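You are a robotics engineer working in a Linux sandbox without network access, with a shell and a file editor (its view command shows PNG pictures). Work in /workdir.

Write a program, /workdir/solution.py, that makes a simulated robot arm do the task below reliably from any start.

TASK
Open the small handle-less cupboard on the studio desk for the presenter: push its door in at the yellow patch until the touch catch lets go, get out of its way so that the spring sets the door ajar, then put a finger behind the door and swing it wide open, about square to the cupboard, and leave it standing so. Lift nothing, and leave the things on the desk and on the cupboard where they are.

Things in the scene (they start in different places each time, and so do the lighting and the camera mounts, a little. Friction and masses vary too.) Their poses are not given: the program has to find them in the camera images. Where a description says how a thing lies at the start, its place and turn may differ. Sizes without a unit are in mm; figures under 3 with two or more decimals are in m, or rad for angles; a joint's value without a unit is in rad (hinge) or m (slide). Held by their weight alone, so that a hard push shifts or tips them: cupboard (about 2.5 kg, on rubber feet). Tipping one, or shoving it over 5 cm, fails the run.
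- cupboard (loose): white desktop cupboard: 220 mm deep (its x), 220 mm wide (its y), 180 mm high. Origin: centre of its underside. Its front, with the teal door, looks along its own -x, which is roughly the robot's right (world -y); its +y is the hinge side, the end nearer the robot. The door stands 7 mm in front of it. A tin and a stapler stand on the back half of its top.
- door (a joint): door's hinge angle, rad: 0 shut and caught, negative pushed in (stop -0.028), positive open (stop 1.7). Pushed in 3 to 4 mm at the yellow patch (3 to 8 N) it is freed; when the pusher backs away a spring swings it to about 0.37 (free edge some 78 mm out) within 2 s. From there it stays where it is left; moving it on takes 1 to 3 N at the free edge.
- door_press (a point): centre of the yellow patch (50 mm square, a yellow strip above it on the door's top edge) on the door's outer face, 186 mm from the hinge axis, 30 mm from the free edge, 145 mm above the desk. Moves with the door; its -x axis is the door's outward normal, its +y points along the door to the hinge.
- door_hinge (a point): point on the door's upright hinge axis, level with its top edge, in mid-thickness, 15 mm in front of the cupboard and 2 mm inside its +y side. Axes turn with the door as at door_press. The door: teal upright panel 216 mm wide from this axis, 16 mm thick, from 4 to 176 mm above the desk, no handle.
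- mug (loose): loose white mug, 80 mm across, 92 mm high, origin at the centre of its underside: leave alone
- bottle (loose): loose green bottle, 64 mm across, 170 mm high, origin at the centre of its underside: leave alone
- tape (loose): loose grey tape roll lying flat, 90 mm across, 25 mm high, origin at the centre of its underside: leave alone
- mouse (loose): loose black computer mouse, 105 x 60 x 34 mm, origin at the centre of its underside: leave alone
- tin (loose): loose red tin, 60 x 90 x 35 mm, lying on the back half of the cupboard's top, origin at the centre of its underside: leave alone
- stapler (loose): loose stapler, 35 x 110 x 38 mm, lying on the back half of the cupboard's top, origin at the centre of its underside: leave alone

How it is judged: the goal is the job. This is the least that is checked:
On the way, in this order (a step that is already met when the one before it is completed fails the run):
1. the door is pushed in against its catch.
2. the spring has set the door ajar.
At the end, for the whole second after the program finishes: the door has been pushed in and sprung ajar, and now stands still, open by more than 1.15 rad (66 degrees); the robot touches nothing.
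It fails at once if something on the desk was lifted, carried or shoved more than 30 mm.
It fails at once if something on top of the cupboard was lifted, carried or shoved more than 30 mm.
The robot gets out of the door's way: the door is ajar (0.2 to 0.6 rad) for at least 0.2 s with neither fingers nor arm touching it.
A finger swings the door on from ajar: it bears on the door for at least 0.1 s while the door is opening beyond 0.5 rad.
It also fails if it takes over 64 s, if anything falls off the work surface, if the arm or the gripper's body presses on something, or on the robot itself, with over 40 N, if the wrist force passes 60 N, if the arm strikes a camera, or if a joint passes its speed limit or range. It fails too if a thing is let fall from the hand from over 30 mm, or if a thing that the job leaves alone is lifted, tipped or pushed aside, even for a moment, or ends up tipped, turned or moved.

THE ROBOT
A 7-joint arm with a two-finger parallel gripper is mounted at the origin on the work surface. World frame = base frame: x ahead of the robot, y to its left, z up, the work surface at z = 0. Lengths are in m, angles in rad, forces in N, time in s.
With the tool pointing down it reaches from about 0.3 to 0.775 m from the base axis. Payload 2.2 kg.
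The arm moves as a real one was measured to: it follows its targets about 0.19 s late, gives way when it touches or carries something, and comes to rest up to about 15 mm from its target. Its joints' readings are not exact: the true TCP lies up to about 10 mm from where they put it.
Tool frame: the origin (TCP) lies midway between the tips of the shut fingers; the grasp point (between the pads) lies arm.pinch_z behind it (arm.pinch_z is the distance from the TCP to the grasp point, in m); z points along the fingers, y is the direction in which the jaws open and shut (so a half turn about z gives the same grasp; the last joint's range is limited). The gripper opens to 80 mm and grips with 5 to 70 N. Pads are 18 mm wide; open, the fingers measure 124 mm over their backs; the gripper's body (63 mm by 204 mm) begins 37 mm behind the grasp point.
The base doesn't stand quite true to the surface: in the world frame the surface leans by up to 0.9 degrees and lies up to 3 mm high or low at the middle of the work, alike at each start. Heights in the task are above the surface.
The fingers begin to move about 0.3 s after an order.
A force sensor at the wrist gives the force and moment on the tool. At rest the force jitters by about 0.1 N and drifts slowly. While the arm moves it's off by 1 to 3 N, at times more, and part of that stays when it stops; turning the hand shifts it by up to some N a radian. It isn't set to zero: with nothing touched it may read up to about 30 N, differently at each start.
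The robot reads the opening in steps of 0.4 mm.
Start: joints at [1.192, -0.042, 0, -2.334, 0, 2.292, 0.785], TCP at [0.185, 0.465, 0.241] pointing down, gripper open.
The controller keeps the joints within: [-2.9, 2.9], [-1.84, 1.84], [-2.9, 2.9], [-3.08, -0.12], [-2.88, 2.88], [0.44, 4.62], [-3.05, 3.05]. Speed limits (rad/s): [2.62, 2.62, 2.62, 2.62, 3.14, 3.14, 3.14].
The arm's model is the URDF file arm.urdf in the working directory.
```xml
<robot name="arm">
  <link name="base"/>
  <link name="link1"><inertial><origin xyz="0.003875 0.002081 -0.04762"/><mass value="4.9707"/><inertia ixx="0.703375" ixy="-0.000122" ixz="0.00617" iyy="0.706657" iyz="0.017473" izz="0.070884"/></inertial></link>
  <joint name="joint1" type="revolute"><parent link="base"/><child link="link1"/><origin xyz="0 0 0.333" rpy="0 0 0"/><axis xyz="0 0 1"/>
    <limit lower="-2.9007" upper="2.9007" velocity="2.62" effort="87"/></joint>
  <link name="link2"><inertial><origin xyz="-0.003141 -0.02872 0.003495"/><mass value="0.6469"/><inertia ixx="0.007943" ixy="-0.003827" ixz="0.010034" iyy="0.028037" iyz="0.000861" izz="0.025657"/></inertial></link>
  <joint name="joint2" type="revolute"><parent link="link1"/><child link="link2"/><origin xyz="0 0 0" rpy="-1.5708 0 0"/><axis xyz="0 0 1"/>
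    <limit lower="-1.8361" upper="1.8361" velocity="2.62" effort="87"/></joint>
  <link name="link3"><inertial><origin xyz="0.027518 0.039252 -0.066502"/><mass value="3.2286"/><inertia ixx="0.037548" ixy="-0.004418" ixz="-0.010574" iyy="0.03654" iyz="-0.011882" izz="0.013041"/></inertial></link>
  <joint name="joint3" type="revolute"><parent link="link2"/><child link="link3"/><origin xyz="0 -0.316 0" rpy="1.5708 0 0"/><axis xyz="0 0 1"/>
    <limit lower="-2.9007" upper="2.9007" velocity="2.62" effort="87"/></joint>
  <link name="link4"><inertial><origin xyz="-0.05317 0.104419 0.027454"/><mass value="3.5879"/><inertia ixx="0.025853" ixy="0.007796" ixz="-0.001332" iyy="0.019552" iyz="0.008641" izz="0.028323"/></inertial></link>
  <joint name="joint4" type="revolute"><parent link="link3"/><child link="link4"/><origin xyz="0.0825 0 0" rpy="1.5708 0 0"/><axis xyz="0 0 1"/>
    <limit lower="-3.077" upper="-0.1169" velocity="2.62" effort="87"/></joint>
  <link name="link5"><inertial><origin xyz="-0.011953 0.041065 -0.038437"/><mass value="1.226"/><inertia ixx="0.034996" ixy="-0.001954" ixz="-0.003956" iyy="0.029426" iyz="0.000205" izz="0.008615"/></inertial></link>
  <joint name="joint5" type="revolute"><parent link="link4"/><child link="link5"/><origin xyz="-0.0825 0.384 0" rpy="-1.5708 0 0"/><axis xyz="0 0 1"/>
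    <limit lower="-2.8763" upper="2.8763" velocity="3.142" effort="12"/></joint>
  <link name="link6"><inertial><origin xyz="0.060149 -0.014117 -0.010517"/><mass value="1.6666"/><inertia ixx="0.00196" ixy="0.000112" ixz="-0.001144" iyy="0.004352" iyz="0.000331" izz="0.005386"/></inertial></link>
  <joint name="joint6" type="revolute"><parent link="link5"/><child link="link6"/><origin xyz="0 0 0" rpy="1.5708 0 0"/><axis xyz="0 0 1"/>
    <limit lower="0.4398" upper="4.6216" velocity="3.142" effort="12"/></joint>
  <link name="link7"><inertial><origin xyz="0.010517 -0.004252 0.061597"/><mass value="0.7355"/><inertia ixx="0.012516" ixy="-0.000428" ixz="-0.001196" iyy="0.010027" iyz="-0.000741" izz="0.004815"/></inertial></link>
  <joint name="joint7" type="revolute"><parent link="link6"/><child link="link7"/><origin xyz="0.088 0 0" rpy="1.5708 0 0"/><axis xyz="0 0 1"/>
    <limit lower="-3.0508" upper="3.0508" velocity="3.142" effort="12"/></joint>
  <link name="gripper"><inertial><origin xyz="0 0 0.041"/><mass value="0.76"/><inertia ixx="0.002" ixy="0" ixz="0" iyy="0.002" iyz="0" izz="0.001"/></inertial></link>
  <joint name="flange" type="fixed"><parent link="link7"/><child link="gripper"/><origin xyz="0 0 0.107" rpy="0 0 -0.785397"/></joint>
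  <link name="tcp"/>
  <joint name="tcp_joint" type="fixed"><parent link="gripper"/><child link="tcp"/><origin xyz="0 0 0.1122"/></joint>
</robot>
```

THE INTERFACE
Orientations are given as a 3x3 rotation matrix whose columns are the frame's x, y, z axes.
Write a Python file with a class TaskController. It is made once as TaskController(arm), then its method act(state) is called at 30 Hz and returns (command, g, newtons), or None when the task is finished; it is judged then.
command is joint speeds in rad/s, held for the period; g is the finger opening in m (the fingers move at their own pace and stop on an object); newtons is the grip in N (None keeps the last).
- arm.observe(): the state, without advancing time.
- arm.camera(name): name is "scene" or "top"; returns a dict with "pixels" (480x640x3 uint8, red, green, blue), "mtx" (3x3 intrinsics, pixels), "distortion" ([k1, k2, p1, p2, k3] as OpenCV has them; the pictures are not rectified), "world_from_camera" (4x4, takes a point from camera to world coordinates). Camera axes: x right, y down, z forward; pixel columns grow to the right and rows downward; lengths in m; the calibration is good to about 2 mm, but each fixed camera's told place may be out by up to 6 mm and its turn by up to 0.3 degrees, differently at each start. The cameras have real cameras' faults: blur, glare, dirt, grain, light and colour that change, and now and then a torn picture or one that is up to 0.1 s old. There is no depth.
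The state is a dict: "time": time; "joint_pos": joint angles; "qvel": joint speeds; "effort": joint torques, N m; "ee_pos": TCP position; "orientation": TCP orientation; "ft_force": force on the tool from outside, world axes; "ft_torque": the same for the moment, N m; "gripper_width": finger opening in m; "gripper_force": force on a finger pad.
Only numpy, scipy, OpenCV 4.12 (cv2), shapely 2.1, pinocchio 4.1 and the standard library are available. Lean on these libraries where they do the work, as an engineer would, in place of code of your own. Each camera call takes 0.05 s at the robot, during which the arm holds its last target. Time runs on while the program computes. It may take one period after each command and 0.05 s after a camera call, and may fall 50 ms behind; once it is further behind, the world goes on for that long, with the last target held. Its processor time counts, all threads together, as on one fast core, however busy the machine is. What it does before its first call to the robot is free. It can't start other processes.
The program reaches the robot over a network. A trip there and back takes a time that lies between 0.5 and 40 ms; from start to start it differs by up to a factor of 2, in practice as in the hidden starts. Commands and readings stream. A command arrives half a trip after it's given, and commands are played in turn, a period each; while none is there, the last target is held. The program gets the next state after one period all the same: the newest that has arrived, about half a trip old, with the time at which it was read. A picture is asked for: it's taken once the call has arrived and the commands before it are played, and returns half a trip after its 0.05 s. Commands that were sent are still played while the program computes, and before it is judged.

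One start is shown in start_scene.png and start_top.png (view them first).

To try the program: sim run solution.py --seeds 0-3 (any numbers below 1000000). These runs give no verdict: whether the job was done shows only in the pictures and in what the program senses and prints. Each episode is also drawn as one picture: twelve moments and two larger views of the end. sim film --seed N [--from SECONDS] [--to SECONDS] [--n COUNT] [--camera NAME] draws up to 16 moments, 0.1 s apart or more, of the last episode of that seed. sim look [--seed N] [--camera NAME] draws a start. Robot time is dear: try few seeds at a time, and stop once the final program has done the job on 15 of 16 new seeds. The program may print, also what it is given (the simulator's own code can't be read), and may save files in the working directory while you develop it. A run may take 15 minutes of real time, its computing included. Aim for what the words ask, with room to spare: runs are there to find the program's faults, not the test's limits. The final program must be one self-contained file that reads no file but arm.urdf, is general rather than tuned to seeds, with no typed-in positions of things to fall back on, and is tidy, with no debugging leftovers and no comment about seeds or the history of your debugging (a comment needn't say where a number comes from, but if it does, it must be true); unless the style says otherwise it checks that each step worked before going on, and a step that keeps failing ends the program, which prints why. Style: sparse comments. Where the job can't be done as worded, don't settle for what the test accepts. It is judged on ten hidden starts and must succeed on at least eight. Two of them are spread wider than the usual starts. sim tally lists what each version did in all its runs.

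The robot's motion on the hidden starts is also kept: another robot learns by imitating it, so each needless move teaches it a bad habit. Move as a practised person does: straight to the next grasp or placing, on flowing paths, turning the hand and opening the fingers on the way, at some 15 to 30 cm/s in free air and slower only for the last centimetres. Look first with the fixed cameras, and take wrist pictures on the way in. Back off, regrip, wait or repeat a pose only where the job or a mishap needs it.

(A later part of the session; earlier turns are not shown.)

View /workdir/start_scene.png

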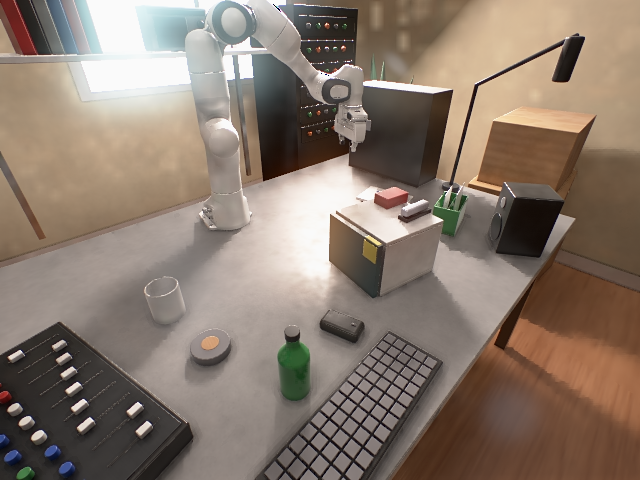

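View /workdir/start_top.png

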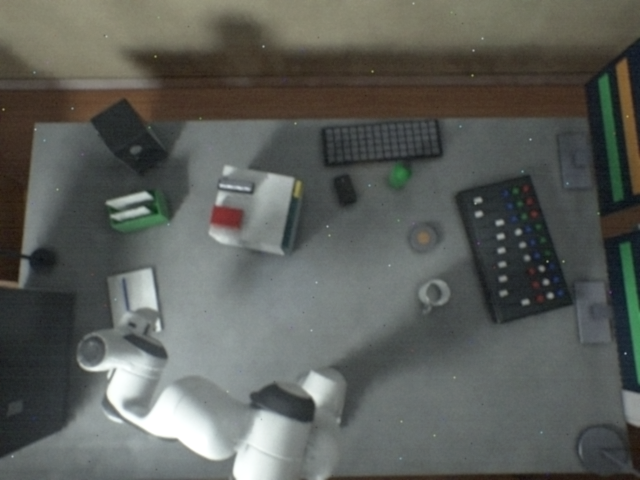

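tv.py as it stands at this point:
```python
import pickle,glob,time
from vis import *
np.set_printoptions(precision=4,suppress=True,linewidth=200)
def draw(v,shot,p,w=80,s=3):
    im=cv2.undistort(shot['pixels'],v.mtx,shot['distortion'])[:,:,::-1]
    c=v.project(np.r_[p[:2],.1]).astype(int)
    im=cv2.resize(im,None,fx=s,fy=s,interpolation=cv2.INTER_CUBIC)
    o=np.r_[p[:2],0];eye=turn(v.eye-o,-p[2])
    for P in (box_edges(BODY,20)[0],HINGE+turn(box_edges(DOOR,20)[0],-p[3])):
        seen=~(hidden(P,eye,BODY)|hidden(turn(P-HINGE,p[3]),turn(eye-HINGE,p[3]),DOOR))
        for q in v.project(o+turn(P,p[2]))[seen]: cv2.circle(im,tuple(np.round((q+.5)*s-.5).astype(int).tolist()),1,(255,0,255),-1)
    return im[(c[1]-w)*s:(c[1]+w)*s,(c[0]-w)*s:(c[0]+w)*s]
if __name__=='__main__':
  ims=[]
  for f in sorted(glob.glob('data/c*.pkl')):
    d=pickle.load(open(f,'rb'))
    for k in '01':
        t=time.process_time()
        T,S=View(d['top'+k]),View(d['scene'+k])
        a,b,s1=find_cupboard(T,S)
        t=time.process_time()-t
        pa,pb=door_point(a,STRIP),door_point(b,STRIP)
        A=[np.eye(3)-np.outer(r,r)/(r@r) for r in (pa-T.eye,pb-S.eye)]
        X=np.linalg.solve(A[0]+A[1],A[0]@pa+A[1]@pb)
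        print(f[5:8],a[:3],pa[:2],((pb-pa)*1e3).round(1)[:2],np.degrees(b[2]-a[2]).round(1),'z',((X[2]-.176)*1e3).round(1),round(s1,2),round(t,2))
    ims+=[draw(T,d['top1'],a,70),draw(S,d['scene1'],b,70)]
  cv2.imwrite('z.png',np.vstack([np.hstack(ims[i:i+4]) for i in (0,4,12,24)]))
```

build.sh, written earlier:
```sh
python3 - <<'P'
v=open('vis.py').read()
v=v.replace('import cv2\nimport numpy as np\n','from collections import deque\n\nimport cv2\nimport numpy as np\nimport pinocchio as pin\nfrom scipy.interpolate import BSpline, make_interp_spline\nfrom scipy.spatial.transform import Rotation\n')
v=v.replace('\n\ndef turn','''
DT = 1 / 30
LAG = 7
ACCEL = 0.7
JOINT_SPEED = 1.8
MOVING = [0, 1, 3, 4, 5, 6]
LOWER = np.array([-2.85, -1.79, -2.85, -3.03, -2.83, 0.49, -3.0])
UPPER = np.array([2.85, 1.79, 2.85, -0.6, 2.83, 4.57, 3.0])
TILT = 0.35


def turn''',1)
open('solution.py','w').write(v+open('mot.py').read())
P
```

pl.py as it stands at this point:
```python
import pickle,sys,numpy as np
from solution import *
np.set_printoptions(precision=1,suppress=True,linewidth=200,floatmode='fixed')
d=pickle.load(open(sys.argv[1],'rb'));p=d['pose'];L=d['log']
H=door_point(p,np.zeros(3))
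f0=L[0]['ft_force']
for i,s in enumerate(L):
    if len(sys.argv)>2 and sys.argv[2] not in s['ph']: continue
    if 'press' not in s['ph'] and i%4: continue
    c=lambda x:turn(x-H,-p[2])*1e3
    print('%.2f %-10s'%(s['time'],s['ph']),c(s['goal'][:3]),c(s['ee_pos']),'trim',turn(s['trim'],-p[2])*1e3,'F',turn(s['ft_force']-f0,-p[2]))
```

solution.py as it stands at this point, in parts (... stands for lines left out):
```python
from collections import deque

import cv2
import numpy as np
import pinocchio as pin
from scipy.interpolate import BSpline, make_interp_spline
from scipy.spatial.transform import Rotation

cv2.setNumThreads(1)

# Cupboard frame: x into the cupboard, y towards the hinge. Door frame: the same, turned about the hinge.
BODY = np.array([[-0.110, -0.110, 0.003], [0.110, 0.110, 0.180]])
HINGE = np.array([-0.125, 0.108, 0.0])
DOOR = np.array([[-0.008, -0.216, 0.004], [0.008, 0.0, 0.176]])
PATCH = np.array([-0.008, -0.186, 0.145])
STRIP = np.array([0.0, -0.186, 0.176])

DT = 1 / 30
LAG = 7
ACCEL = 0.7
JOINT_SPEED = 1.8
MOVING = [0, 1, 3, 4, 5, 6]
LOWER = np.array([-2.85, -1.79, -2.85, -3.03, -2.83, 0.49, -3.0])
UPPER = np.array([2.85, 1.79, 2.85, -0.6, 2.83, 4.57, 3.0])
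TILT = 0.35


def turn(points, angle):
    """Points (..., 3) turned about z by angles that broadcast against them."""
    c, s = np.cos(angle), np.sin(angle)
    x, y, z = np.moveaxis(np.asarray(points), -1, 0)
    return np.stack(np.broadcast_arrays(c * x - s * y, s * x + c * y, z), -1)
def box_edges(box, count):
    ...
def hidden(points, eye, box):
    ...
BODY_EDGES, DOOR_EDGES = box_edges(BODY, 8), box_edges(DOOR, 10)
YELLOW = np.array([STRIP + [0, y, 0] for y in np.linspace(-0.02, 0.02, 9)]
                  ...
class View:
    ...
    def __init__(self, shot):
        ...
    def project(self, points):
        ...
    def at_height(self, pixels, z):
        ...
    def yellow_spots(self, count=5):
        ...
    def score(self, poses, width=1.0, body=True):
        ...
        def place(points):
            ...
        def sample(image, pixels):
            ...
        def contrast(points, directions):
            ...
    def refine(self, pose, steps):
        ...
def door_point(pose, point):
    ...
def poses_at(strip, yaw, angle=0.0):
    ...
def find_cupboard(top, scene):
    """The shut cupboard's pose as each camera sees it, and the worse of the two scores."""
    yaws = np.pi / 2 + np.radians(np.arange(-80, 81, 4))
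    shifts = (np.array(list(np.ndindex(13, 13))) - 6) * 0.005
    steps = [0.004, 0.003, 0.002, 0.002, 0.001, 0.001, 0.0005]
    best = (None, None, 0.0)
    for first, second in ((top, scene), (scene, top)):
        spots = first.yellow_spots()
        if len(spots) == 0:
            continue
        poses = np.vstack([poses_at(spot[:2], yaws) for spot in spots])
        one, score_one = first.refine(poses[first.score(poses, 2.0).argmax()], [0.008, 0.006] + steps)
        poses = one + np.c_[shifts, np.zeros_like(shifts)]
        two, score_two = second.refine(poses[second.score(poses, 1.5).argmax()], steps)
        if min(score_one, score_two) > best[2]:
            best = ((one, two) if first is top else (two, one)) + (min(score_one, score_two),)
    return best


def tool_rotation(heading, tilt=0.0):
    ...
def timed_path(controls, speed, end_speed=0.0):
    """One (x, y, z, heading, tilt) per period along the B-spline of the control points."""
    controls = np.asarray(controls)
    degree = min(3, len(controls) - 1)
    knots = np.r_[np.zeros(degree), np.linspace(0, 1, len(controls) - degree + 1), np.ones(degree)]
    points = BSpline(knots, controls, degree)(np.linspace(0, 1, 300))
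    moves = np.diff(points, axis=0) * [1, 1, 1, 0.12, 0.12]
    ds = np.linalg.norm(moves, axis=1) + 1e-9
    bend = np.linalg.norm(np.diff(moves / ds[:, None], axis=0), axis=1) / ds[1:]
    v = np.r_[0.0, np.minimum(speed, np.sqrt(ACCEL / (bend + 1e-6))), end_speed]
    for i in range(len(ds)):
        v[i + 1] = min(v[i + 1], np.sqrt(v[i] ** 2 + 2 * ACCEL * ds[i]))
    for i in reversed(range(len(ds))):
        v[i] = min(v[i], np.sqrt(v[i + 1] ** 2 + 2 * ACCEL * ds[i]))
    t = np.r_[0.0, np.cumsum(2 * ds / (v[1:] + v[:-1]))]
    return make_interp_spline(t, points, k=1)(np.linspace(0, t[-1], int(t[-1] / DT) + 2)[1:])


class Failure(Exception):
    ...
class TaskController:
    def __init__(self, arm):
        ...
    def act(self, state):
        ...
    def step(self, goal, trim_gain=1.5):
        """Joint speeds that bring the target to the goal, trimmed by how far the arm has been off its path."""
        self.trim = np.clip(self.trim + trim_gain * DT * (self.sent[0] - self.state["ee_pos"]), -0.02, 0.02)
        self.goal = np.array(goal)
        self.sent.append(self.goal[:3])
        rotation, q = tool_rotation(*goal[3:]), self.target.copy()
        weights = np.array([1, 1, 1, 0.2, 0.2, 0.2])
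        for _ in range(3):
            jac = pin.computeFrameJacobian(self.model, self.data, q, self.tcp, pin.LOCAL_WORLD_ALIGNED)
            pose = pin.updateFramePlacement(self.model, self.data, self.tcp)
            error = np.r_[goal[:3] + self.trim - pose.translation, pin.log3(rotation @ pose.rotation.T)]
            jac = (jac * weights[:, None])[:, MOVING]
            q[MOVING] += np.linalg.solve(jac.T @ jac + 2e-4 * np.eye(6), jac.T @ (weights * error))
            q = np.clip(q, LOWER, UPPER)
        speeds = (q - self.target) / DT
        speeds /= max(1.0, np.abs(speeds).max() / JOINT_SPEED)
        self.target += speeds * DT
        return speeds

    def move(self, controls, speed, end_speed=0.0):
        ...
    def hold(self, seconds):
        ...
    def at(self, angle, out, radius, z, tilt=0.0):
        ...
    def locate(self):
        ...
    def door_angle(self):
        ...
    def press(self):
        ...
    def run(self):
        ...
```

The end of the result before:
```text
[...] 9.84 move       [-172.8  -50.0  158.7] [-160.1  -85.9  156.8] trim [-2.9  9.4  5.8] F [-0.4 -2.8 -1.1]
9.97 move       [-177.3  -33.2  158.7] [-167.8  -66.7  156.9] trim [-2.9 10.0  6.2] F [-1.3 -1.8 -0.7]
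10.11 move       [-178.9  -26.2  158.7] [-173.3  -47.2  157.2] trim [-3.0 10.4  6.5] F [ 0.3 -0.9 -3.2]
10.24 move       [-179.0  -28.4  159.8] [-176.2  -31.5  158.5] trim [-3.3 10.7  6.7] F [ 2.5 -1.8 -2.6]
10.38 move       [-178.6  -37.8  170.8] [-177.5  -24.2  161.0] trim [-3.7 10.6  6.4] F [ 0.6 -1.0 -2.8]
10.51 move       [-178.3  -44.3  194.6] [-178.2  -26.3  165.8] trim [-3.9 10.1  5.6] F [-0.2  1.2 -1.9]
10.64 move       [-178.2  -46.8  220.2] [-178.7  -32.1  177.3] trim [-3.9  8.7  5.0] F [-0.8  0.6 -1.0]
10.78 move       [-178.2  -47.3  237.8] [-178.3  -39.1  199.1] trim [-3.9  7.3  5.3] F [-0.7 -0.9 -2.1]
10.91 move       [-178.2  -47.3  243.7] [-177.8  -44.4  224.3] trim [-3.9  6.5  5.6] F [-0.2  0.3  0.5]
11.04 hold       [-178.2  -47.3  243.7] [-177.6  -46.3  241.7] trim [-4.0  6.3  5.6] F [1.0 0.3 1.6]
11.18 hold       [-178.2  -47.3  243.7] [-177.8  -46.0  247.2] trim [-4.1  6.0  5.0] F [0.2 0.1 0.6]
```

```bash
cd /workdir; python3 - <<'E'
s=open('vis.py').read()
s=s.replace('''        two, score_two = second.refine(poses[second.score(poses, 1.5).argmax()], steps)
''','''        starts = poses[np.argsort(-second.score(poses, 1.5))[:4]]
        two, score_two = max((second.refine(start, steps) for start in starts), key=lambda fit: fit[1])
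''')
open('vis.py','w').write(s)
m=open('mot.py').read()
m=m[:m.index('    def move(')]+'''    def move(self, controls, speed, end_speed=0.0, trim_gain=1.5):
        """Follow a curve from the present goal; gives False if it was cut short by running into something."""
        free = np.array(self.state["ft_force"])
        for goal in timed_path([self.goal] + controls, speed, end_speed):
            if np.linalg.norm(self.state["ft_force"] - free) > BUMP_FORCE:
                return False
            yield self.step(goal, trim_gain)
        return True

    def hold(self, seconds):
        for _ in range(round(seconds / DT)):
            yield self.step(self.goal)

    def rise(self):
        """Give way to whatever was hit and go straight up."""
        here = np.r_[self.state["ee_pos"], self.goal[3:]]
        above = np.r_[here[:2], max(here[2] + 0.02, self.desk + CLEAR_Z), here[3:]]
        for goal in timed_path([self.goal, here, above], 0.2):
            yield self.step(goal, 0.0)

    def at(self, angle, out, radius, z, tilt=0.0):
        """A goal given from the door at an angle: out from its mid-plane, radius from the hinge, z above the desk."""
        pose = np.r_[self.pose[:3], angle]
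        return np.r_[door_point(pose, np.array([-out, -radius, z + self.desk])), pose[2] - angle, tilt]

    def before_patch(self, out, z=PRESS_Z, tilt=PRESS_TILT):
        return self.at(0.0, out, -PATCH[1], z, tilt)

    def behind_door(self, angle, gap, z):
        """A goal behind the door near its free edge, or nearer the hinge where that is out of reach."""
        goals = np.array([self.at(angle, -gap, radius, z) for radius in np.linspace(0.18, 0.12, 61)])
        reach = np.hypot(goals[:, 0], goals[:, 1])
        return goals[np.abs(reach - np.clip(reach, *REACH)).argmin()]

    def locate(self):
        for _ in range(4):
            top, scene = View(self.arm.camera("top")), View(self.arm.camera("scene"))
            from_top, from_scene, score = find_cupboard(top, scene)
            if score > 0.85 and abs(from_top[2] - from_scene[2]) < 0.06:
                break
        else:
            raise Failure("the cupboard was not found in the pictures")
        self.seen = from_scene
        # The strip lies where the two lines of sight meet, drawn towards its known height.
        sights = [(door_point(pose, STRIP), view.eye) for pose, view in ((from_top, top), (from_scene, scene))]
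        across = [np.eye(3) - np.outer(p - eye, p - eye) / np.sum((p - eye) ** 2) for p, eye in sights]
        level = np.diag([0.0, 0.0, 0.5])
        strip = np.linalg.solve(sum(across) + level, sum(a @ p for a, (p, _) in zip(across, sights)) + level @ STRIP)
        self.desk = strip[2] - STRIP[2]
        self.pose = poses_at(strip[:2], np.array([(from_top[2] + 2 * from_scene[2]) / 3]))[0]

    def door_angle(self):
        angles = np.arange(0.0, 1.72, 0.015)
        poses = np.c_[np.tile(self.seen[:3], (len(angles), 1)), angles]
        return angles[View(self.arm.camera("scene")).score(poses, body=False).argmax()]

    def watch_door(self, wanted, patience):
        """The door's angle as soon as it is seen past the wanted one, else its angle when patience runs out."""
        deadline = self.state["time"] + patience
        angles = [self.door_angle()]
        while angles[-1] < wanted:
            if self.state["time"] > deadline:
                return np.median(angles[-3:])
            yield from self.hold(0.1)
            angles.append(self.door_angle())
        return angles[-1]

    def press(self, force):
        """Push the patch until the door bears on its stop with the given force; gives how far out the finger is."""
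        inward = np.array([np.cos(self.pose[2]), np.sin(self.pose[2]), 0.0])
        plane = self.before_patch(0.0)[:3]
        readings, first_touch = [], None
        while (plane - self.goal[:3]) @ inward > -0.05:
            out = (plane - self.state["ee_pos"]) @ inward
            readings.append(-(self.state["ft_force"] @ inward))
            load = np.mean(readings[-2:]) - np.median(readings[:12])
            if first_touch is None and load > 4.0:
                first_touch = out
            # More travel under load than the door has means that the cupboard is sliding.
            if load > force or (load > 4.0 and first_touch - out > 0.010):
                return out
            speed = PRESS_SPEED if load < force - 3.0 else 0.6 * PRESS_SPEED
            yield self.step(self.goal + np.r_[inward * speed * DT, 0, 0], 0.0)
        raise Failure("the finger met no door where the cameras saw it")

    def release_catch(self):
        """Press the patch, slip back and up over the springing door, and give the angle at which it stands ajar."""
        over = self.before_patch(0.07, TRAVEL_Z)
        climb = self.goal + 0.25 * (over - self.goal)
        climb[2] = over[2]
        way = [climb, (climb + over) / 2, over]
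        for force in PRESS_FORCES:
            way += [self.before_patch(0.075, 0.19), self.before_patch(0.068), self.before_patch(0.046)]
            if not (yield from self.move(way, 0.28, PRESS_SPEED)):
                yield from self.rise()
                raise Failure("the hand ran into something on its way to the door")
            out = yield from self.press(force)
            self.pose[:2] += turn([np.clip(PRESSED_OUT - out, -0.015, 0.015), 0, 0], self.pose[2])[:2]
            way = [self.before_patch(0.06), self.before_patch(0.065, CLEAR_Z + 0.01, PRESS_TILT / 2),
                   self.behind_door(AJAR, HOOK_GAP, CLEAR_Z)]
            self.goal = self.before_patch(0.0)
            for goal in timed_path([self.goal] + way, 0.28):
                yield self.step(goal, 1.5 if goal[2] > self.desk + DOOR[1, 2] else 0.0)
            angle = yield from self.watch_door(0.29, 2.0)
            if angle > 0.2:
                return max(angle, AJAR)
            way = [self.before_patch(0.07, CLEAR_Z)]
        raise Failure("the catch did not let go")

    def swing_open(self, angle):
        """Drop the fingers behind the door, sweep it round to square and lift them out."""
        for attempt, z in enumerate(HOOK_HEIGHTS):
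            if attempt:
                yield from self.move([self.behind_door(angle, HOOK_GAP, CLEAR_Z)], 0.25)
            way = [self.behind_door(angle, HOOK_GAP, height) for height in (z + 0.015, z)]
            way += [self.behind_door(a, TOUCH_GAP, z) for a in np.linspace(angle, OPEN, 8)]
            if (yield from self.move(way, 0.18)):
                yield from self.move([self.behind_door(OPEN, HOOK_GAP, height) for height in (z, CLEAR_Z + 0.02)], 0.22)
            else:
                yield from self.rise()
            yield from self.hold(0.2)
            angle = yield from self.watch_door(WIDE, 0.5)
            if angle >= WIDE:
                return
            if angle < 0.2:
                raise Failure("the door has fallen shut again")
        raise Failure(f"the door would not swing past {angle:.2f} rad")

    def run(self):
        self.locate()
        angle = yield from self.release_catch()
        yield from self.swing_open(angle)
'''
open('mot.py','w').write(m)
b=open('build.sh').read()
b=b.replace('TILT = 0.35\n','''REACH = (0.31, 0.75)
BUMP_FORCE = 16.0

TRAVEL_Z, CLEAR_Z = 0.28, 0.215
PRESS_Z, PRESS_TILT, PRESS_SPEED = 0.147, 0.35, 0.035
PRESS_FORCES = (9.0, 11.0, 13.0)
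PRESSED_OUT = 0.012  # TCP to the shut door's mid-plane, with the door pushed to its stop
HOOK_HEIGHTS = (0.157, 0.150, 0.150)
HOOK_GAP, TOUCH_GAP = 0.042, 0.018  # TCP behind the door's mid-plane
AJAR, WIDE, OPEN = 0.37, 1.3, 1.51
''')
open('build.sh','w').write(b)
E
python3 tv.py | cut -c1-100 | awk 'NR%2==1 || /c08/'; sh build.sh; cat solution.py wrap.txt > dev.py
cat > kin.py <<'E'
from solution import *
class A:
    def observe(s): return dict(joint_pos=np.array([1.192,-0.042,0,-2.334,0,2.292,0.785]),ee_pos=np.array([.185,.465,.242]),orientation=tool_rotation(1.192),time=0,ft_force=np.zeros(3))
for x,y,yaw in [(.55,.15,1.57),(.62,.3,2.0),(.65,.35,1.8),(.62,.2,2.3),(.54,.07,.84),(.48,.05,.75),(.42,.1,1.0),(.38,.35,2.3),(.42,.3,.8),(.42,.05,1.5)]:
    c=TaskController(A()); c.pose=np.array([x,y,yaw,0]); c.desk=0
    c.locate=lambda:None; an=iter([.37,1.57]); c.door_angle=lambda:next(an)
    st=A().observe(); E=[];V=[];t=0
    while True:
        st['ee_pos']=c.sent[0].copy()
        n=turn([1.,0,0],yaw); pen=(c.goal[:3]-door_point(np.array([x,y,yaw,0]),PATCH))@n+.004
        st['ft_force']=-n*max(pen,0)*2000*(c.goal[4]>.34 and c.goal[2]<.15)
        r=c.act(st)
        if r is None: break
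        pin.framesForwardKinematics(c.model,c.data,c.target);M=c.data.oMf[c.tcp]
        E.append([np.linalg.norm(M.translation-c.goal[:3])*1e3,np.degrees(np.linalg.norm(pin.log3(M.rotation.T@tool_rotation(*c.goal[3:])))),np.hypot(*c.goal[:2]),-np.hypot(*c.goal[:2])]);V.append(abs(r[0]))
    print(x,y,yaw,len(E)/30,np.max(E,0).round(2),np.max(V,0).round(1))
E
python3 kin.py
```

```text
c00 [0.6062 0.0909 0.9227] [ 0.5929 -0.0558] [-19.   4.] -1.1 z 11.2 1.23 0.23
c01 [0.4216 0.3287 2.1793] [0.557  0.2708] [  2.5 -10.5] -0.4 z -4.0 1.34 0.21
c02 [0.5554 0.1502 1.7229] [0.6514 0.0384] [-10.   1.] 0.1 z 5.2 1.41 0.21
c03 [0.5045 0.3307 1.7554] [0.6041 0.2221] [-7.5  0. ] -1.0 z 3.3 1.22 0.21
c04 [0.5513 0.1383 1.7279] [0.6479 0.027 ] [ 0.  -0.5] 0.6 z -0.2 1.29 0.22
c05 [0.5813 0.1953 1.2442] [0.615  0.0519] [-11.5   1.5] -0.1 z 6.1 1.32 0.2
c06 [0.5184 0.1082 1.8052] [0.6233 0.0047] [-2.  3.] 0.6 z 2.2 1.11 0.21
c07 [0.5237 0.3275 1.5335] [0.597  0.1996] [-8.5 10.5] -0.1 z 6.8 1.3 0.21
c08 [0.507  0.2605 1.9649] [0.627 0.175] [ 3.5 -5.5] -0.9 z -3.3 1.31 0.21
c08 [0.5061 0.261  1.9524] [0.625 0.174] [ 5.5 -4.5] -0.1 z -3.8 1.32 0.2
c09 [0.5683 0.1036 1.3789] [ 0.621 -0.034] [-14.5   2. ] 0.1 z 7.8 1.11 0.22
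c10 [0.4686 0.2145 2.0122] [0.5925 0.1348] [-1.  7.] 0.4 z 2.9 1.29 0.22
c11 [0.4552 0.3141 1.9449] [0.5735 0.2263] [  3.  -10.5] -1.0 z -4.8 1.21 0.21
c12 [0.5415 0.076  0.8454] [ 0.517  -0.0693] [-1.5 -5. ] -1.6 z -1.0 1.11 0.21
c13 [0.6013 0.2527 1.8475] [0.7105 0.1537] [-14.5  -7.5] -0.1 z 4.1 1.18 0.21
c14 [0.5225 0.1996 1.6681] [0.6123 0.0827] [-5.5 -1.5] -0.6 z 2.0 1.25 0.2
c15 [0.5857 0.2126 1.7454] [0.6843 0.103 ] [ 0.5 -5.5] -0.3 z -2.3 1.27 0.2
0.55 0.15 1.57 8.633333333333333 [ 0.    0.    0.63 -0.44] [0.7 0.7 0.  0.8 0.8 0.6 1.7]
0.62 0.3 2.0 8.666666666666666 [77.54  8.78  0.79 -0.5 ] [0.6 1.8 0.  1.8 0.6 1.1 1.4]
0.65 0.35 1.8 8.666666666666666 [ 0.    0.    0.79 -0.5 ] [0.6 1.2 0.  1.8 0.6 0.7 1.4]
0.62 0.2 2.3 8.766666666666667 [340.21  47.56   0.82  -0.5 ] [0.6 1.8 0.  1.8 0.6 1.8 1.2]
0.54 0.07 0.84 8.733333333333333 [ 0.4   0.27  0.52 -0.31] [0.8 0.6 0.  0.6 1.3 0.8 1.8]
0.48 0.05 0.75 8.533333333333333 [93.44  8.76  0.5  -0.25] [1.  0.8 0.  0.7 1.5 0.8 1.8]
0.42 0.1 1.0 8.533333333333333 [148.47  14.27   0.5   -0.23] [1.  1.  0.  0.7 1.3 0.8 1.8]
0.38 0.35 2.3 7.866666666666666 [ 0.    0.    0.62 -0.5 ] [0.6 0.7 0.  0.8 0.8 0.5 1.7]
0.42 0.3 0.8 7.633333333333334 [68.17  6.35  0.5  -0.26] [0.8 1.1 0.  0.7 1.8 1.3 1.8]
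0.42 0.05 1.5 8.666666666666666 [ 0.27  0.18  0.51 -0.37] [0.8 0.7 0.  0.6 0.9 0.7 1.8]
```

```bash
cd /workdir; python3 - <<'E'
m=open('mot.py').read()
a=m.index('        weights = np.array([1, 1, 1, 0.2'); b=m.index('        self.target += speeds')
m=m[:a]+'''        low, high = np.maximum(LOWER, q - JOINT_SPEED * DT), np.minimum(UPPER, q + JOINT_SPEED * DT)
        # At the edge of the reach the hand leans a little rather than leave its path.
        weights = np.array([1, 1, 1, 0.1, 0.1, 0.1])
        for _ in range(2):
            jac = pin.computeFrameJacobian(self.model, self.data, q, self.tcp, pin.LOCAL_WORLD_ALIGNED)
            pose = pin.updateFramePlacement(self.model, self.data, self.tcp)
            error = np.r_[goal[:3] + self.trim - pose.translation, pin.log3(rotation @ pose.rotation.T)]
            damped = np.vstack([(jac * weights[:, None])[:, MOVING], 0.03 * np.eye(6)])
            bounds = (low - q)[MOVING], (high - q)[MOVING]
            q[MOVING] += lsq_linear(damped, np.r_[weights * error, np.zeros(6)], bounds, method="bvls").x
        speeds = (q - self.target) / DT
'''+m[b:]
m=m.replace('0.12, 0.12]','0.18, 0.18]').replace('self.move(way, 0.18)','self.move(way, 0.22)')
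open('mot.py','w').write(m)
b=open('build.sh').read()
b=b.replace('from scipy.spatial','from scipy.optimize import lsq_linear\\nfrom scipy.spatial').replace('2.85, -0.6,','2.85, -0.7,')
open('build.sh','w').write(b)
E
sh build.sh; cat solution.py wrap.txt > dev.py; time python3 kin.py; sim run dev.py --seeds 0-3
```

```text
0.55 0.15 1.57 8.733333333333333 [ 0.02  0.1   0.63 -0.44] [0.7 0.7 0.  0.8 0.8 0.6 1.6]
0.62 0.3 2.0 8.766666666666667 [ 2.04  2.7   0.79 -0.5 ] [0.6 1.2 0.  1.8 0.6 0.8 1.3]
0.65 0.35 1.8 8.7 [ 0.26  0.38  0.79 -0.5 ] [0.6 1.1 0.  1.7 0.6 0.7 1.3]
0.62 0.2 2.3 8.9 [10.79 13.98  0.82 -0.5 ] [0.6 1.1 0.  1.8 0.5 1.3 1.1]
0.54 0.07 0.84 8.766666666666667 [ 0.06  0.25  0.52 -0.31] [0.8 0.6 0.  0.6 1.2 0.8 1.8]
0.48 0.05 0.75 8.666666666666666 [ 7.07  9.56  0.5  -0.25] [0.9 0.9 0.  0.6 1.4 0.8 1.8]
0.42 0.1 1.0 8.566666666666666 [10.74 14.35  0.5  -0.23] [1.  1.  0.  0.7 1.2 0.8 1.8]
0.38 0.35 2.3 8.033333333333333 [ 0.03  0.1   0.62 -0.5 ] [0.5 0.6 0.  0.8 0.7 0.5 1.6]
0.42 0.3 0.8 7.766666666666667 [ 5.27  7.13  0.5  -0.26] [0.8 1.1 0.  0.7 1.8 1.2 1.8]
0.42 0.05 1.5 8.733333333333333 [ 0.03  0.15  0.51 -0.37] [0.8 0.7 0.  0.6 0.8 0.7 1.8]
seed 0: ran (10.64 s, 0.19 s of it while the program computed)
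  peaks (forces smoothed over 0.04 s; joint_speed as a share of its limit): {'wrist_N': 10.31, 'joint_speed': 0.51}
  printed:
    log_13773_5508.pkl [0.59974123 0.08632825 0.91099796 0.        ] 0.0060459207040928775
seed 1: ran (13.95 s, 0.19 s of it while the program computed)
  peaks (forces smoothed over 0.04 s; joint_speed as a share of its limit): {'wrist_N': 20.5, 'joint_speed': 0.44}
  printed:
    Stopped: the door would not swing past 0.58 rad
    log_13778_5510.pkl [0.42958056 0.31597397 2.17430169 0.        ] -0.0023316703049706677
seed 2: ran (15.17 s, 0.2 s of it while the program computed)
  peaks (forces smoothed over 0.04 s; joint_speed as a share of its limit): {'wrist_N': 16.38, 'joint_speed': 0.43}
  printed:
    Stopped: the door would not swing past 0.67 rad
    log_13778_5513.pkl [0.55141804 0.14404921 1.726256   0.        ] 0.003046133038552029
seed 3: ran (15.1 s, 0.19 s of it while the program computed)
  peaks (forces smoothed over 0.04 s; joint_speed as a share of its limit): {'wrist_N': 18.24, 'joint_speed': 0.43}
  printed:
    Stopped: the door would not swing past 0.61 rad
    log_13778_5512.pkl [0.55125817 0.13457772 1.73458933 0.        ] 2.781487620506784e-05
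seed 0 drawn, picture: /workdir/pics/film_21_0.png
seed 1 drawn, picture: /workdir/pics/film_21_1.png
seed 2 drawn, picture: /workdir/pics/film_21_2.png
seed 3 drawn, picture: /workdir/pics/film_21_3.png
4 run

real	0m1.349s
user	0m1.897s
sys	0m0.052s
```

View /workdir/pics/film_21_2.png

```bash
cd /workdir; sed -i "s/if 'press' not in s\['ph'\] and i%4/if i%3/" pl.py; python3 pl.py data/log_13778_5513.pkl | sed -n '30,125p'
```

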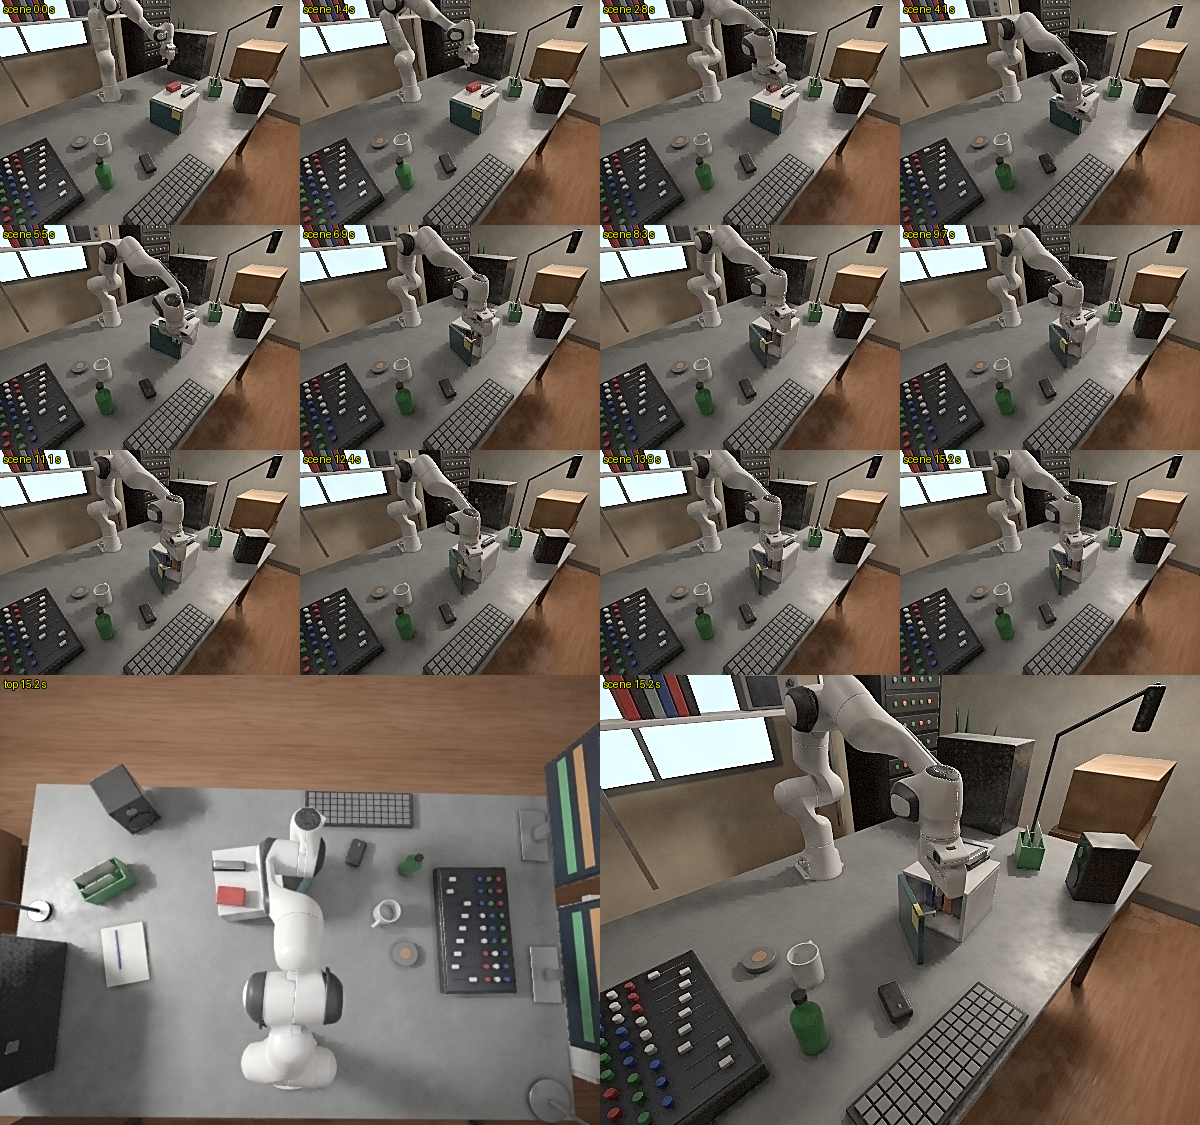

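```text
3.21 release_catch/move [ -68.5 -185.9  209.1] [ -52.2 -172.7  250.8] trim [ 5.7 -7.1 -3.3] F [-2.1  0.1  0.6]
3.31 release_catch/move [ -67.5 -186.0  183.4] [ -61.7 -180.2  232.8] trim [ 5.5 -7.5 -2.7] F [-2.7 -1.1  0.9]
3.41 release_catch/move [ -63.3 -186.0  164.6] [ -64.6 -183.0  211.1] trim [ 5.0 -7.9 -1.9] F [-0.3  0.3  1.2]
3.51 release_catch/move [ -55.7 -186.0  154.1] [ -63.8 -185.1  187.4] trim [ 4.4 -8.1 -1.1] F [ 0.3 -1.3  0.8]
3.61 release_catch/move [ -45.8 -186.0  150.3] [ -60.2 -186.9  166.6] trim [ 3.7 -8.1 -0.6] F [-0.7  0.4 -0.8]
3.71 release_catch/press [ -40.8 -186.0  150.0] [ -54.3 -188.8  152.8] trim [ 3.3 -7.9 -0.3] F [-1.1  0.1 -1.0]
3.81 release_catch/press [ -37.3 -186.0  150.0] [ -46.6 -190.9  147.2] trim [ 3.3 -7.9 -0.3] F [ 1.2  0.2 -0.3]
3.91 release_catch/press [ -33.8 -186.0  150.0] [ -39.9 -193.0  147.2] trim [ 3.3 -7.9 -0.3] F [ 1.1 -0.2  1.0]
4.01 release_catch/press [ -30.3 -186.0  150.0] [ -35.4 -194.4  147.5] trim [ 3.3 -7.9 -0.3] F [ 0.7 -0.9 -0.4]
4.11 release_catch/press [ -26.8 -186.0  150.0] [ -32.5 -195.3  147.6] trim [ 3.3 -7.9 -0.3] F [-0.1  0.1  0.1]
4.21 release_catch/press [ -23.3 -186.0  150.0] [ -30.0 -196.0  147.8] trim [ 3.3 -7.9 -0.3] F [0.2 0.2 0.2]
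4.31 release_catch/press [ -19.8 -186.0  150.0] [ -27.3 -196.7  147.7] trim [ 3.3 -7.9 -0.3] F [-0.2 -0.2  0.1]
4.41 release_catch/press [ -16.3 -186.0  150.0] [ -24.1 -197.3  147.4] trim [ 3.3 -7.9 -0.3] F [-0.2  0.6 -0.1]
4.51 release_catch/press [ -12.8 -186.0  150.0] [ -20.6 -197.7  147.0] trim [ 3.3 -7.9 -0.3] F [0.4 0.7 0.6]
4.61 release_catch/press [  -9.3 -186.0  150.0] [ -17.9 -198.0  146.8] trim [ 3.3 -7.9 -0.3] F [-3.6  0.8  1.0]
4.71 release_catch/press [  -5.8 -186.0  150.0] [ -17.7 -197.9  147.0] trim [ 3.3 -7.9 -0.3] F [-3.6  0.1  0.2]
4.81 release_catch/press [  -2.3 -186.0  150.0] [ -17.3 -197.9  146.9] trim [ 3.3 -7.9 -0.3] F [-4.1 -0.2 -0.0]
4.91 release_catch/press [   1.2 -186.0  150.0] [ -15.7 -198.0  147.0] trim [ 3.3 -7.9 -0.3] F [-5.3  0.3 -0.1]
5.01 release_catch/press [   3.8 -186.0  150.0] [ -13.5 -198.1  147.0] trim [ 3.3 -7.9 -0.3] F [-6.2  0.5 -0.4]
5.11 release_catch/press [   5.9 -186.0  150.0] [ -12.0 -198.2  147.0] trim [ 3.3 -7.9 -0.3] F [-8.7  0.9  0.1]
5.21 release_catch/press [   8.0 -186.0  150.0] [ -12.0 -198.1  147.1] trim [ 3.3 -7.9 -0.3] F [-8.4  0.3 -0.1]
5.31 release_catch [  -3.3 -186.0  150.1] [ -11.9 -198.1  147.1] trim [ 3.3 -7.9 -0.3] F [-8.8  0.4 -0.0]
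5.41 release_catch [ -13.2 -186.0  151.4] [ -12.5 -198.0  147.1] trim [ 3.3 -7.9 -0.3] F [-4.8 -0.0 -0.0]
5.51 release_catch [ -28.0 -186.0  157.2] [ -13.0 -198.0  147.1] trim [ 3.3 -7.9 -0.3] F [-2.2  0.0 -0.0]
5.61 release_catch [ -40.6 -185.9  168.0] [ -14.7 -197.9  147.5] trim [ 3.3 -7.9 -0.3] F [ 0.8  0.1 -0.5]
5.71 release_catch [ -48.5 -185.7  182.1] [ -21.1 -197.8  150.3] trim [ 3.2 -7.3 -0.0] F [ 0.1 -1.2 -0.9]
5.81 release_catch [ -51.0 -185.4  196.5] [ -32.9 -198.2  157.9] trim [ 2.6 -5.5  0.8] F [-0.2 -0.6 -2.6]
5.91 release_catch [ -48.6 -184.9  208.5] [ -44.6 -198.6  170.5] trim [ 2.2 -3.6  1.8] F [-3.9  0.1 -0.1]
6.01 release_catch [ -42.1 -184.3  216.2] [ -51.7 -199.8  187.0] trim [ 2.2 -1.5  2.6] F [-1.6  0.6 -0.8]
6.11 release_catch [ -34.2 -183.7  218.9] [ -52.4 -199.8  203.4] trim [2.5 0.7 3.0] F [-1.2  0.1  0.7]
6.21 release_catch [ -28.7 -183.2  218.6] [ -46.0 -197.5  215.6] trim [2.8 2.7 2.9] F [-0.1  0.3  0.4]
6.31 release_catch [ -26.2 -183.0  218.1] [ -34.9 -193.9  221.9] trim [2.7 4.4 2.5] F [ 1.4 -0.2  0.4]
6.46 swing_open/move [ -25.9 -183.0  215.8] [ -21.0 -188.1  222.3] trim [1.9 5.4 2.0] F [ 1.5 -0.5  0.7]
6.56 swing_open/move [ -25.9 -183.0  208.5] [ -18.4 -185.6  220.1] trim [0.5 5.9 1.6] F [ 0.3 -0.8 -0.2]
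6.66 swing_open/move [ -26.0 -183.0  193.8] [ -19.8 -183.9  217.0] trim [-0.5  6.1  1.5] F [-0.5  0.6 -0.3]
6.76 swing_open/move [ -26.4 -182.8  176.4] [ -21.8 -181.9  211.9] trim [-1.2  6.1  1.6] F [-0.0 -1.2  0.8]
6.86 swing_open/move [ -28.3 -182.1  165.8] [ -23.4 -179.8  202.1] trim [-1.6  5.7  1.3] F [-0.3 -0.9  1.4]
6.96 swing_open/move [ -34.5 -179.7  161.2] [ -24.6 -178.0  187.6] trim [-1.9  5.0  0.6] F [ 0.0 -0.4  0.2]
7.06 swing_open/move [ -47.2 -174.8  160.0] [ -26.6 -176.6  173.4] trim [-2.1  4.2 -0.3] F [ 0.6 -0.1 -0.7]
7.16 swing_open/rise [ -56.4 -171.3  160.1] [ -31.7 -175.7  164.5] trim [-2.1  3.6 -0.6] F [ 1.7  4.1 16.2]
7.26 swing_open/rise [ -51.4 -172.2  161.7] [ -41.7 -173.8  165.3] trim [-2.1  3.6 -0.6] F [0.4 2.5 4.4]
7.36 swing_open/rise [ -42.6 -173.8  168.7] [ -52.2 -171.4  165.0] trim [-2.1  3.6 -0.6] F [0.6 5.4 5.9]
7.46 swing_open/rise [ -35.6 -175.0  183.3] [ -54.9 -170.4  165.4] trim [-2.1  3.6 -0.6] F [-1.6  1.6  1.5]
7.56 swing_open/rise [ -32.5 -175.6  200.7] [ -50.8 -171.7  167.1] trim [-2.1  3.6 -0.6] F [-0.9 -0.6 -0.5]
7.66 swing_open/rise [ -31.8 -175.7  212.4] [ -43.0 -174.9  173.9] trim [-2.1  3.6 -0.6] F [-0.5 -1.2 -0.4]
7.76 swing_open/rise [ -31.7 -175.7  217.7] [ -36.2 -177.5  187.0] trim [-2.1  3.6 -0.6] F [ 1.1  1.2 -1.2]
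7.86 swing_open/hold [ -31.7 -175.7  218.0] [ -33.1 -178.4  201.8] trim [-2.0  3.9  0.2] F [0.0 1.5 0.7]
7.96 swing_open/hold [ -31.7 -175.7  218.0] [ -32.7 -178.2  212.7] trim [-1.8  4.3  0.9] F [-0.2  0.6  1.2]
8.12 swing_open/watch_door/hold [ -31.7 -175.7  218.0] [ -32.6 -177.7  218.0] trim [-1.7  4.6  1.2] F [-0.1 -0.1  0.7]
8.27 swing_open/watch_door/hold [ -31.7 -175.7  218.0] [ -32.6 -177.5  217.9] trim [-1.5  4.9  1.2] F [0.2 0.1 0.1]
8.43 swing_open/watch_door/hold [ -31.7 -175.7  218.0] [ -32.6 -177.4  217.9] trim [-1.4  5.1  1.2] F [-0.1 -0.1  0.1]
8.57 swing_open/watch_door/hold [ -31.7 -175.7  218.0] [ -32.6 -177.4  217.9] trim [-1.3  5.4  1.2] F [-0.1 -0.0 -0.1]
8.72 swing_open/move [ -32.7 -175.8  218.0] [ -32.6 -177.4  217.9] trim [-1.1  5.6  1.2] F [-0.1 -0.2 -0.2]
8.82 swing_open/move [ -38.2 -176.0  218.0] [ -32.6 -177.4  217.9] trim [-1.0  5.9  1.3] F [-0.3 -0.0 -0.1]
8.93 swing_open/move [ -47.3 -176.5  218.0] [ -32.9 -177.3  217.9] trim [-0.8  6.1  1.3] F [ 0.5 -0.0 -0.2]
9.03 swing_open/move [ -52.8 -176.8  218.0] [ -35.9 -176.9  217.9] trim [-0.8  6.3  1.3] F [ 0.1  0.5 -0.2]
9.12 swing_open/move [ -53.9 -176.8  216.8] [ -42.5 -175.7  217.9] trim [-1.0  6.3  1.3] F [-0.8 -0.4 -0.0]
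9.22 swing_open/move [ -53.9 -176.8  211.9] [ -49.7 -174.4  217.9] trim [-1.3  6.1  1.3] F [-0.7 -0.7 -1.5]
9.32 swing_open/move [ -53.9 -176.8  199.6] [ -54.0 -173.6  217.8] trim [-1.4  5.6  1.4] F [-0.5 -0.4  0.2]
9.43 swing_open/move [ -54.0 -176.7  180.9] [ -54.7 -173.0  215.6] trim [-1.2  5.1  1.2] F [ 0.3 -0.4  1.3]
9.53 swing_open/move [ -54.6 -176.4  165.4] [ -54.5 -171.7  207.9] trim [-1.1  4.4  0.8] F [-0.6  0.4  0.0]
9.62 swing_open/move [ -57.1 -174.9  157.1] [ -54.5 -171.3  193.6] trim [-1.0  3.6  0.0] F [-0.8  0.5  0.9]
9.72 swing_open/move [ -64.8 -170.5  153.5] [ -54.6 -171.2  176.1] trim [-1.0  2.8 -1.0] F [-1.2 -0.6 -0.4]
9.82 swing_open/rise [ -72.7 -165.9  153.2] [ -55.7 -171.6  163.3] trim [-1.0  2.3 -1.4] F [ 1.1  7.8 21.0]
9.93 swing_open/rise [ -68.8 -167.2  156.5] [ -59.9 -169.8  164.5] trim [-1.0  2.3 -1.4] F [1.0 3.8 7.0]
10.03 swing_open/rise [ -62.8 -169.3  166.2] [ -66.0 -167.9  164.4] trim [-1.0  2.3 -1.4] F [2.3 6.0 9.2]
10.12 swing_open/rise [ -58.1 -170.8  183.2] [ -67.8 -167.2  164.9] trim [-1.0  2.3 -1.4] F [-0.1  3.9  3.4]
10.22 swing_open/rise [ -56.2 -171.5  200.7] [ -66.4 -168.0  166.5] trim [-1.0  2.3 -1.4] F [-0.9  0.5 -0.8]
10.32 swing_open/rise [ -55.8 -171.6  212.4] [ -63.2 -171.2  173.1] trim [-1.0  2.3 -1.4] F [-1.3 -0.7 -1.9]
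10.43 swing_open/rise [ -55.7 -171.6  217.7] [ -59.6 -173.8  186.1] trim [-1.0  2.3 -1.4] F [-0.1  0.4 -0.4]
10.53 swing_open/hold [ -55.7 -171.6  218.0] [ -57.6 -175.1  201.0] trim [-0.8  2.6 -0.6] F [ 0.8 -0.6  0.3]
10.62 swing_open/hold [ -55.7 -171.6  218.0] [ -57.3 -175.1  211.8] trim [-0.6  3.1  0.3] F [-0.1 -0.2  0.2]
10.78 swing_open/watch_door/hold [ -55.7 -171.6  218.0] [ -57.1 -174.6  217.2] trim [-0.3  3.6  0.7] F [-0.1  0.0  0.4]
10.93 swing_open/watch_door/hold [ -55.7 -171.6  218.0] [ -57.1 -174.4  217.2] trim [-0.1  4.0  0.8] F [-0.1  0.1  0.1]
11.09 swing_open/watch_door/hold [ -55.7 -171.6  218.0] [ -57.1 -174.3  217.1] trim [0.1 4.5 0.9] F [-0.2  0.1 -0.0]
11.24 swing_open/watch_door/hold [ -55.7 -171.6  218.0] [ -57.1 -174.3  217.1] trim [0.3 4.9 1.1] F [-0.3  0.0  0.0]
11.39 swing_open/move [ -56.8 -171.8  218.0] [ -57.1 -174.3  217.1] trim [0.5 5.3 1.2] F [-0.2  0.0 -0.1]
11.49 swing_open/move [ -61.9 -172.8  218.0] [ -57.1 -174.3  217.1] trim [0.7 5.7 1.4] F [-0.2  0.1 -0.1]
11.59 swing_open/move [ -64.4 -173.3  218.0] [ -57.1 -174.3  217.1] trim [0.9 6.0 1.5] F [ 0.1 -0.3 -0.3]
11.69 swing_open/move [ -64.4 -173.3  214.4] [ -58.3 -174.0  217.1] trim [0.8 6.3 1.6] F [ 0.1  0.1 -0.4]
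11.79 swing_open/move [ -64.4 -173.3  204.5] [ -60.3 -173.6  217.1] trim [0.3 6.5 1.8] F [-0.2  0.1  0.5]
11.89 swing_open/move [ -64.4 -173.2  187.6] [ -61.6 -172.8  216.3] trim [-0.2  6.4  1.8] F [-0.6 -0.1  0.8]
11.99 swing_open/move [ -64.8 -173.0  169.8] [ -61.9 -170.3  211.1] trim [-0.6  6.1  1.5] F [-0.2  0.4  1.9]
12.09 swing_open/move [ -66.4 -171.9  159.0] [ -61.9 -168.2  199.3] trim [-0.9  5.5  0.9] F [0.7 0.5 0.8]
12.19 swing_open/move [ -71.6 -168.5  154.3] [ -62.2 -167.3  182.4] trim [-1.3  4.6 -0.2] F [-1.2 -1.1  0.4]
12.29 swing_open/move [ -82.8 -161.2  153.0] [ -63.6 -166.4  166.3] trim [-1.6  3.7 -1.0] F [-0.6 -0.2 -0.6]
12.39 swing_open/rise [ -80.3 -162.0  154.8] [ -68.0 -165.7  164.2] trim [-1.6  3.7 -1.0] F [ 5.2  9.3 15.3]
12.49 swing_open/rise [ -74.3 -163.8  162.1] [ -73.9 -162.4  164.9] trim [-1.6  3.7 -1.0] F [0.2 3.1 6.7]
12.59 swing_open/rise [ -68.7 -165.5  176.9] [ -77.3 -161.1  164.9] trim [-1.6  3.7 -1.0] F [1.2 5.4 5.5]
12.69 swing_open/rise [ -65.8 -166.5  195.4] [ -76.5 -161.3  165.7] trim [-1.6  3.7 -1.0] F [-0.8  0.3 -0.1]
12.79 swing_open/rise [ -64.9 -166.7  209.2] [ -74.0 -163.7  169.9] trim [-1.6  3.7 -1.0] F [ 0.5 -0.8 -0.5]
12.89 swing_open/rise [ -64.8 -166.7  216.6] [ -70.5 -166.8  181.3] trim [-1.6  3.7 -1.0] F [ 1.5  0.3 -1.1]
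12.99 swing_open/hold [ -64.8 -166.8  218.0] [ -68.0 -168.6  196.5] trim [-1.5  3.8 -0.6] F [-0.3 -0.4  0.6]
13.09 swing_open/hold [ -64.8 -166.8  218.0] [ -67.3 -169.0  209.3] trim [-1.1  4.2  0.4] F [ 0.4 -0.6  1.0]
13.19 swing_open/watch_door/hold [ -64.8 -166.8  218.0] [ -67.1 -168.5  216.0] trim [-0.7  4.4  0.9] F [-0.7 -0.3  0.4]
13.35 swing_open/watch_door/hold [ -64.8 -166.8  218.0] [ -67.1 -168.2  217.6] trim [-0.4  4.7  1.0] F [ 0.0  0.0 -0.3]
```

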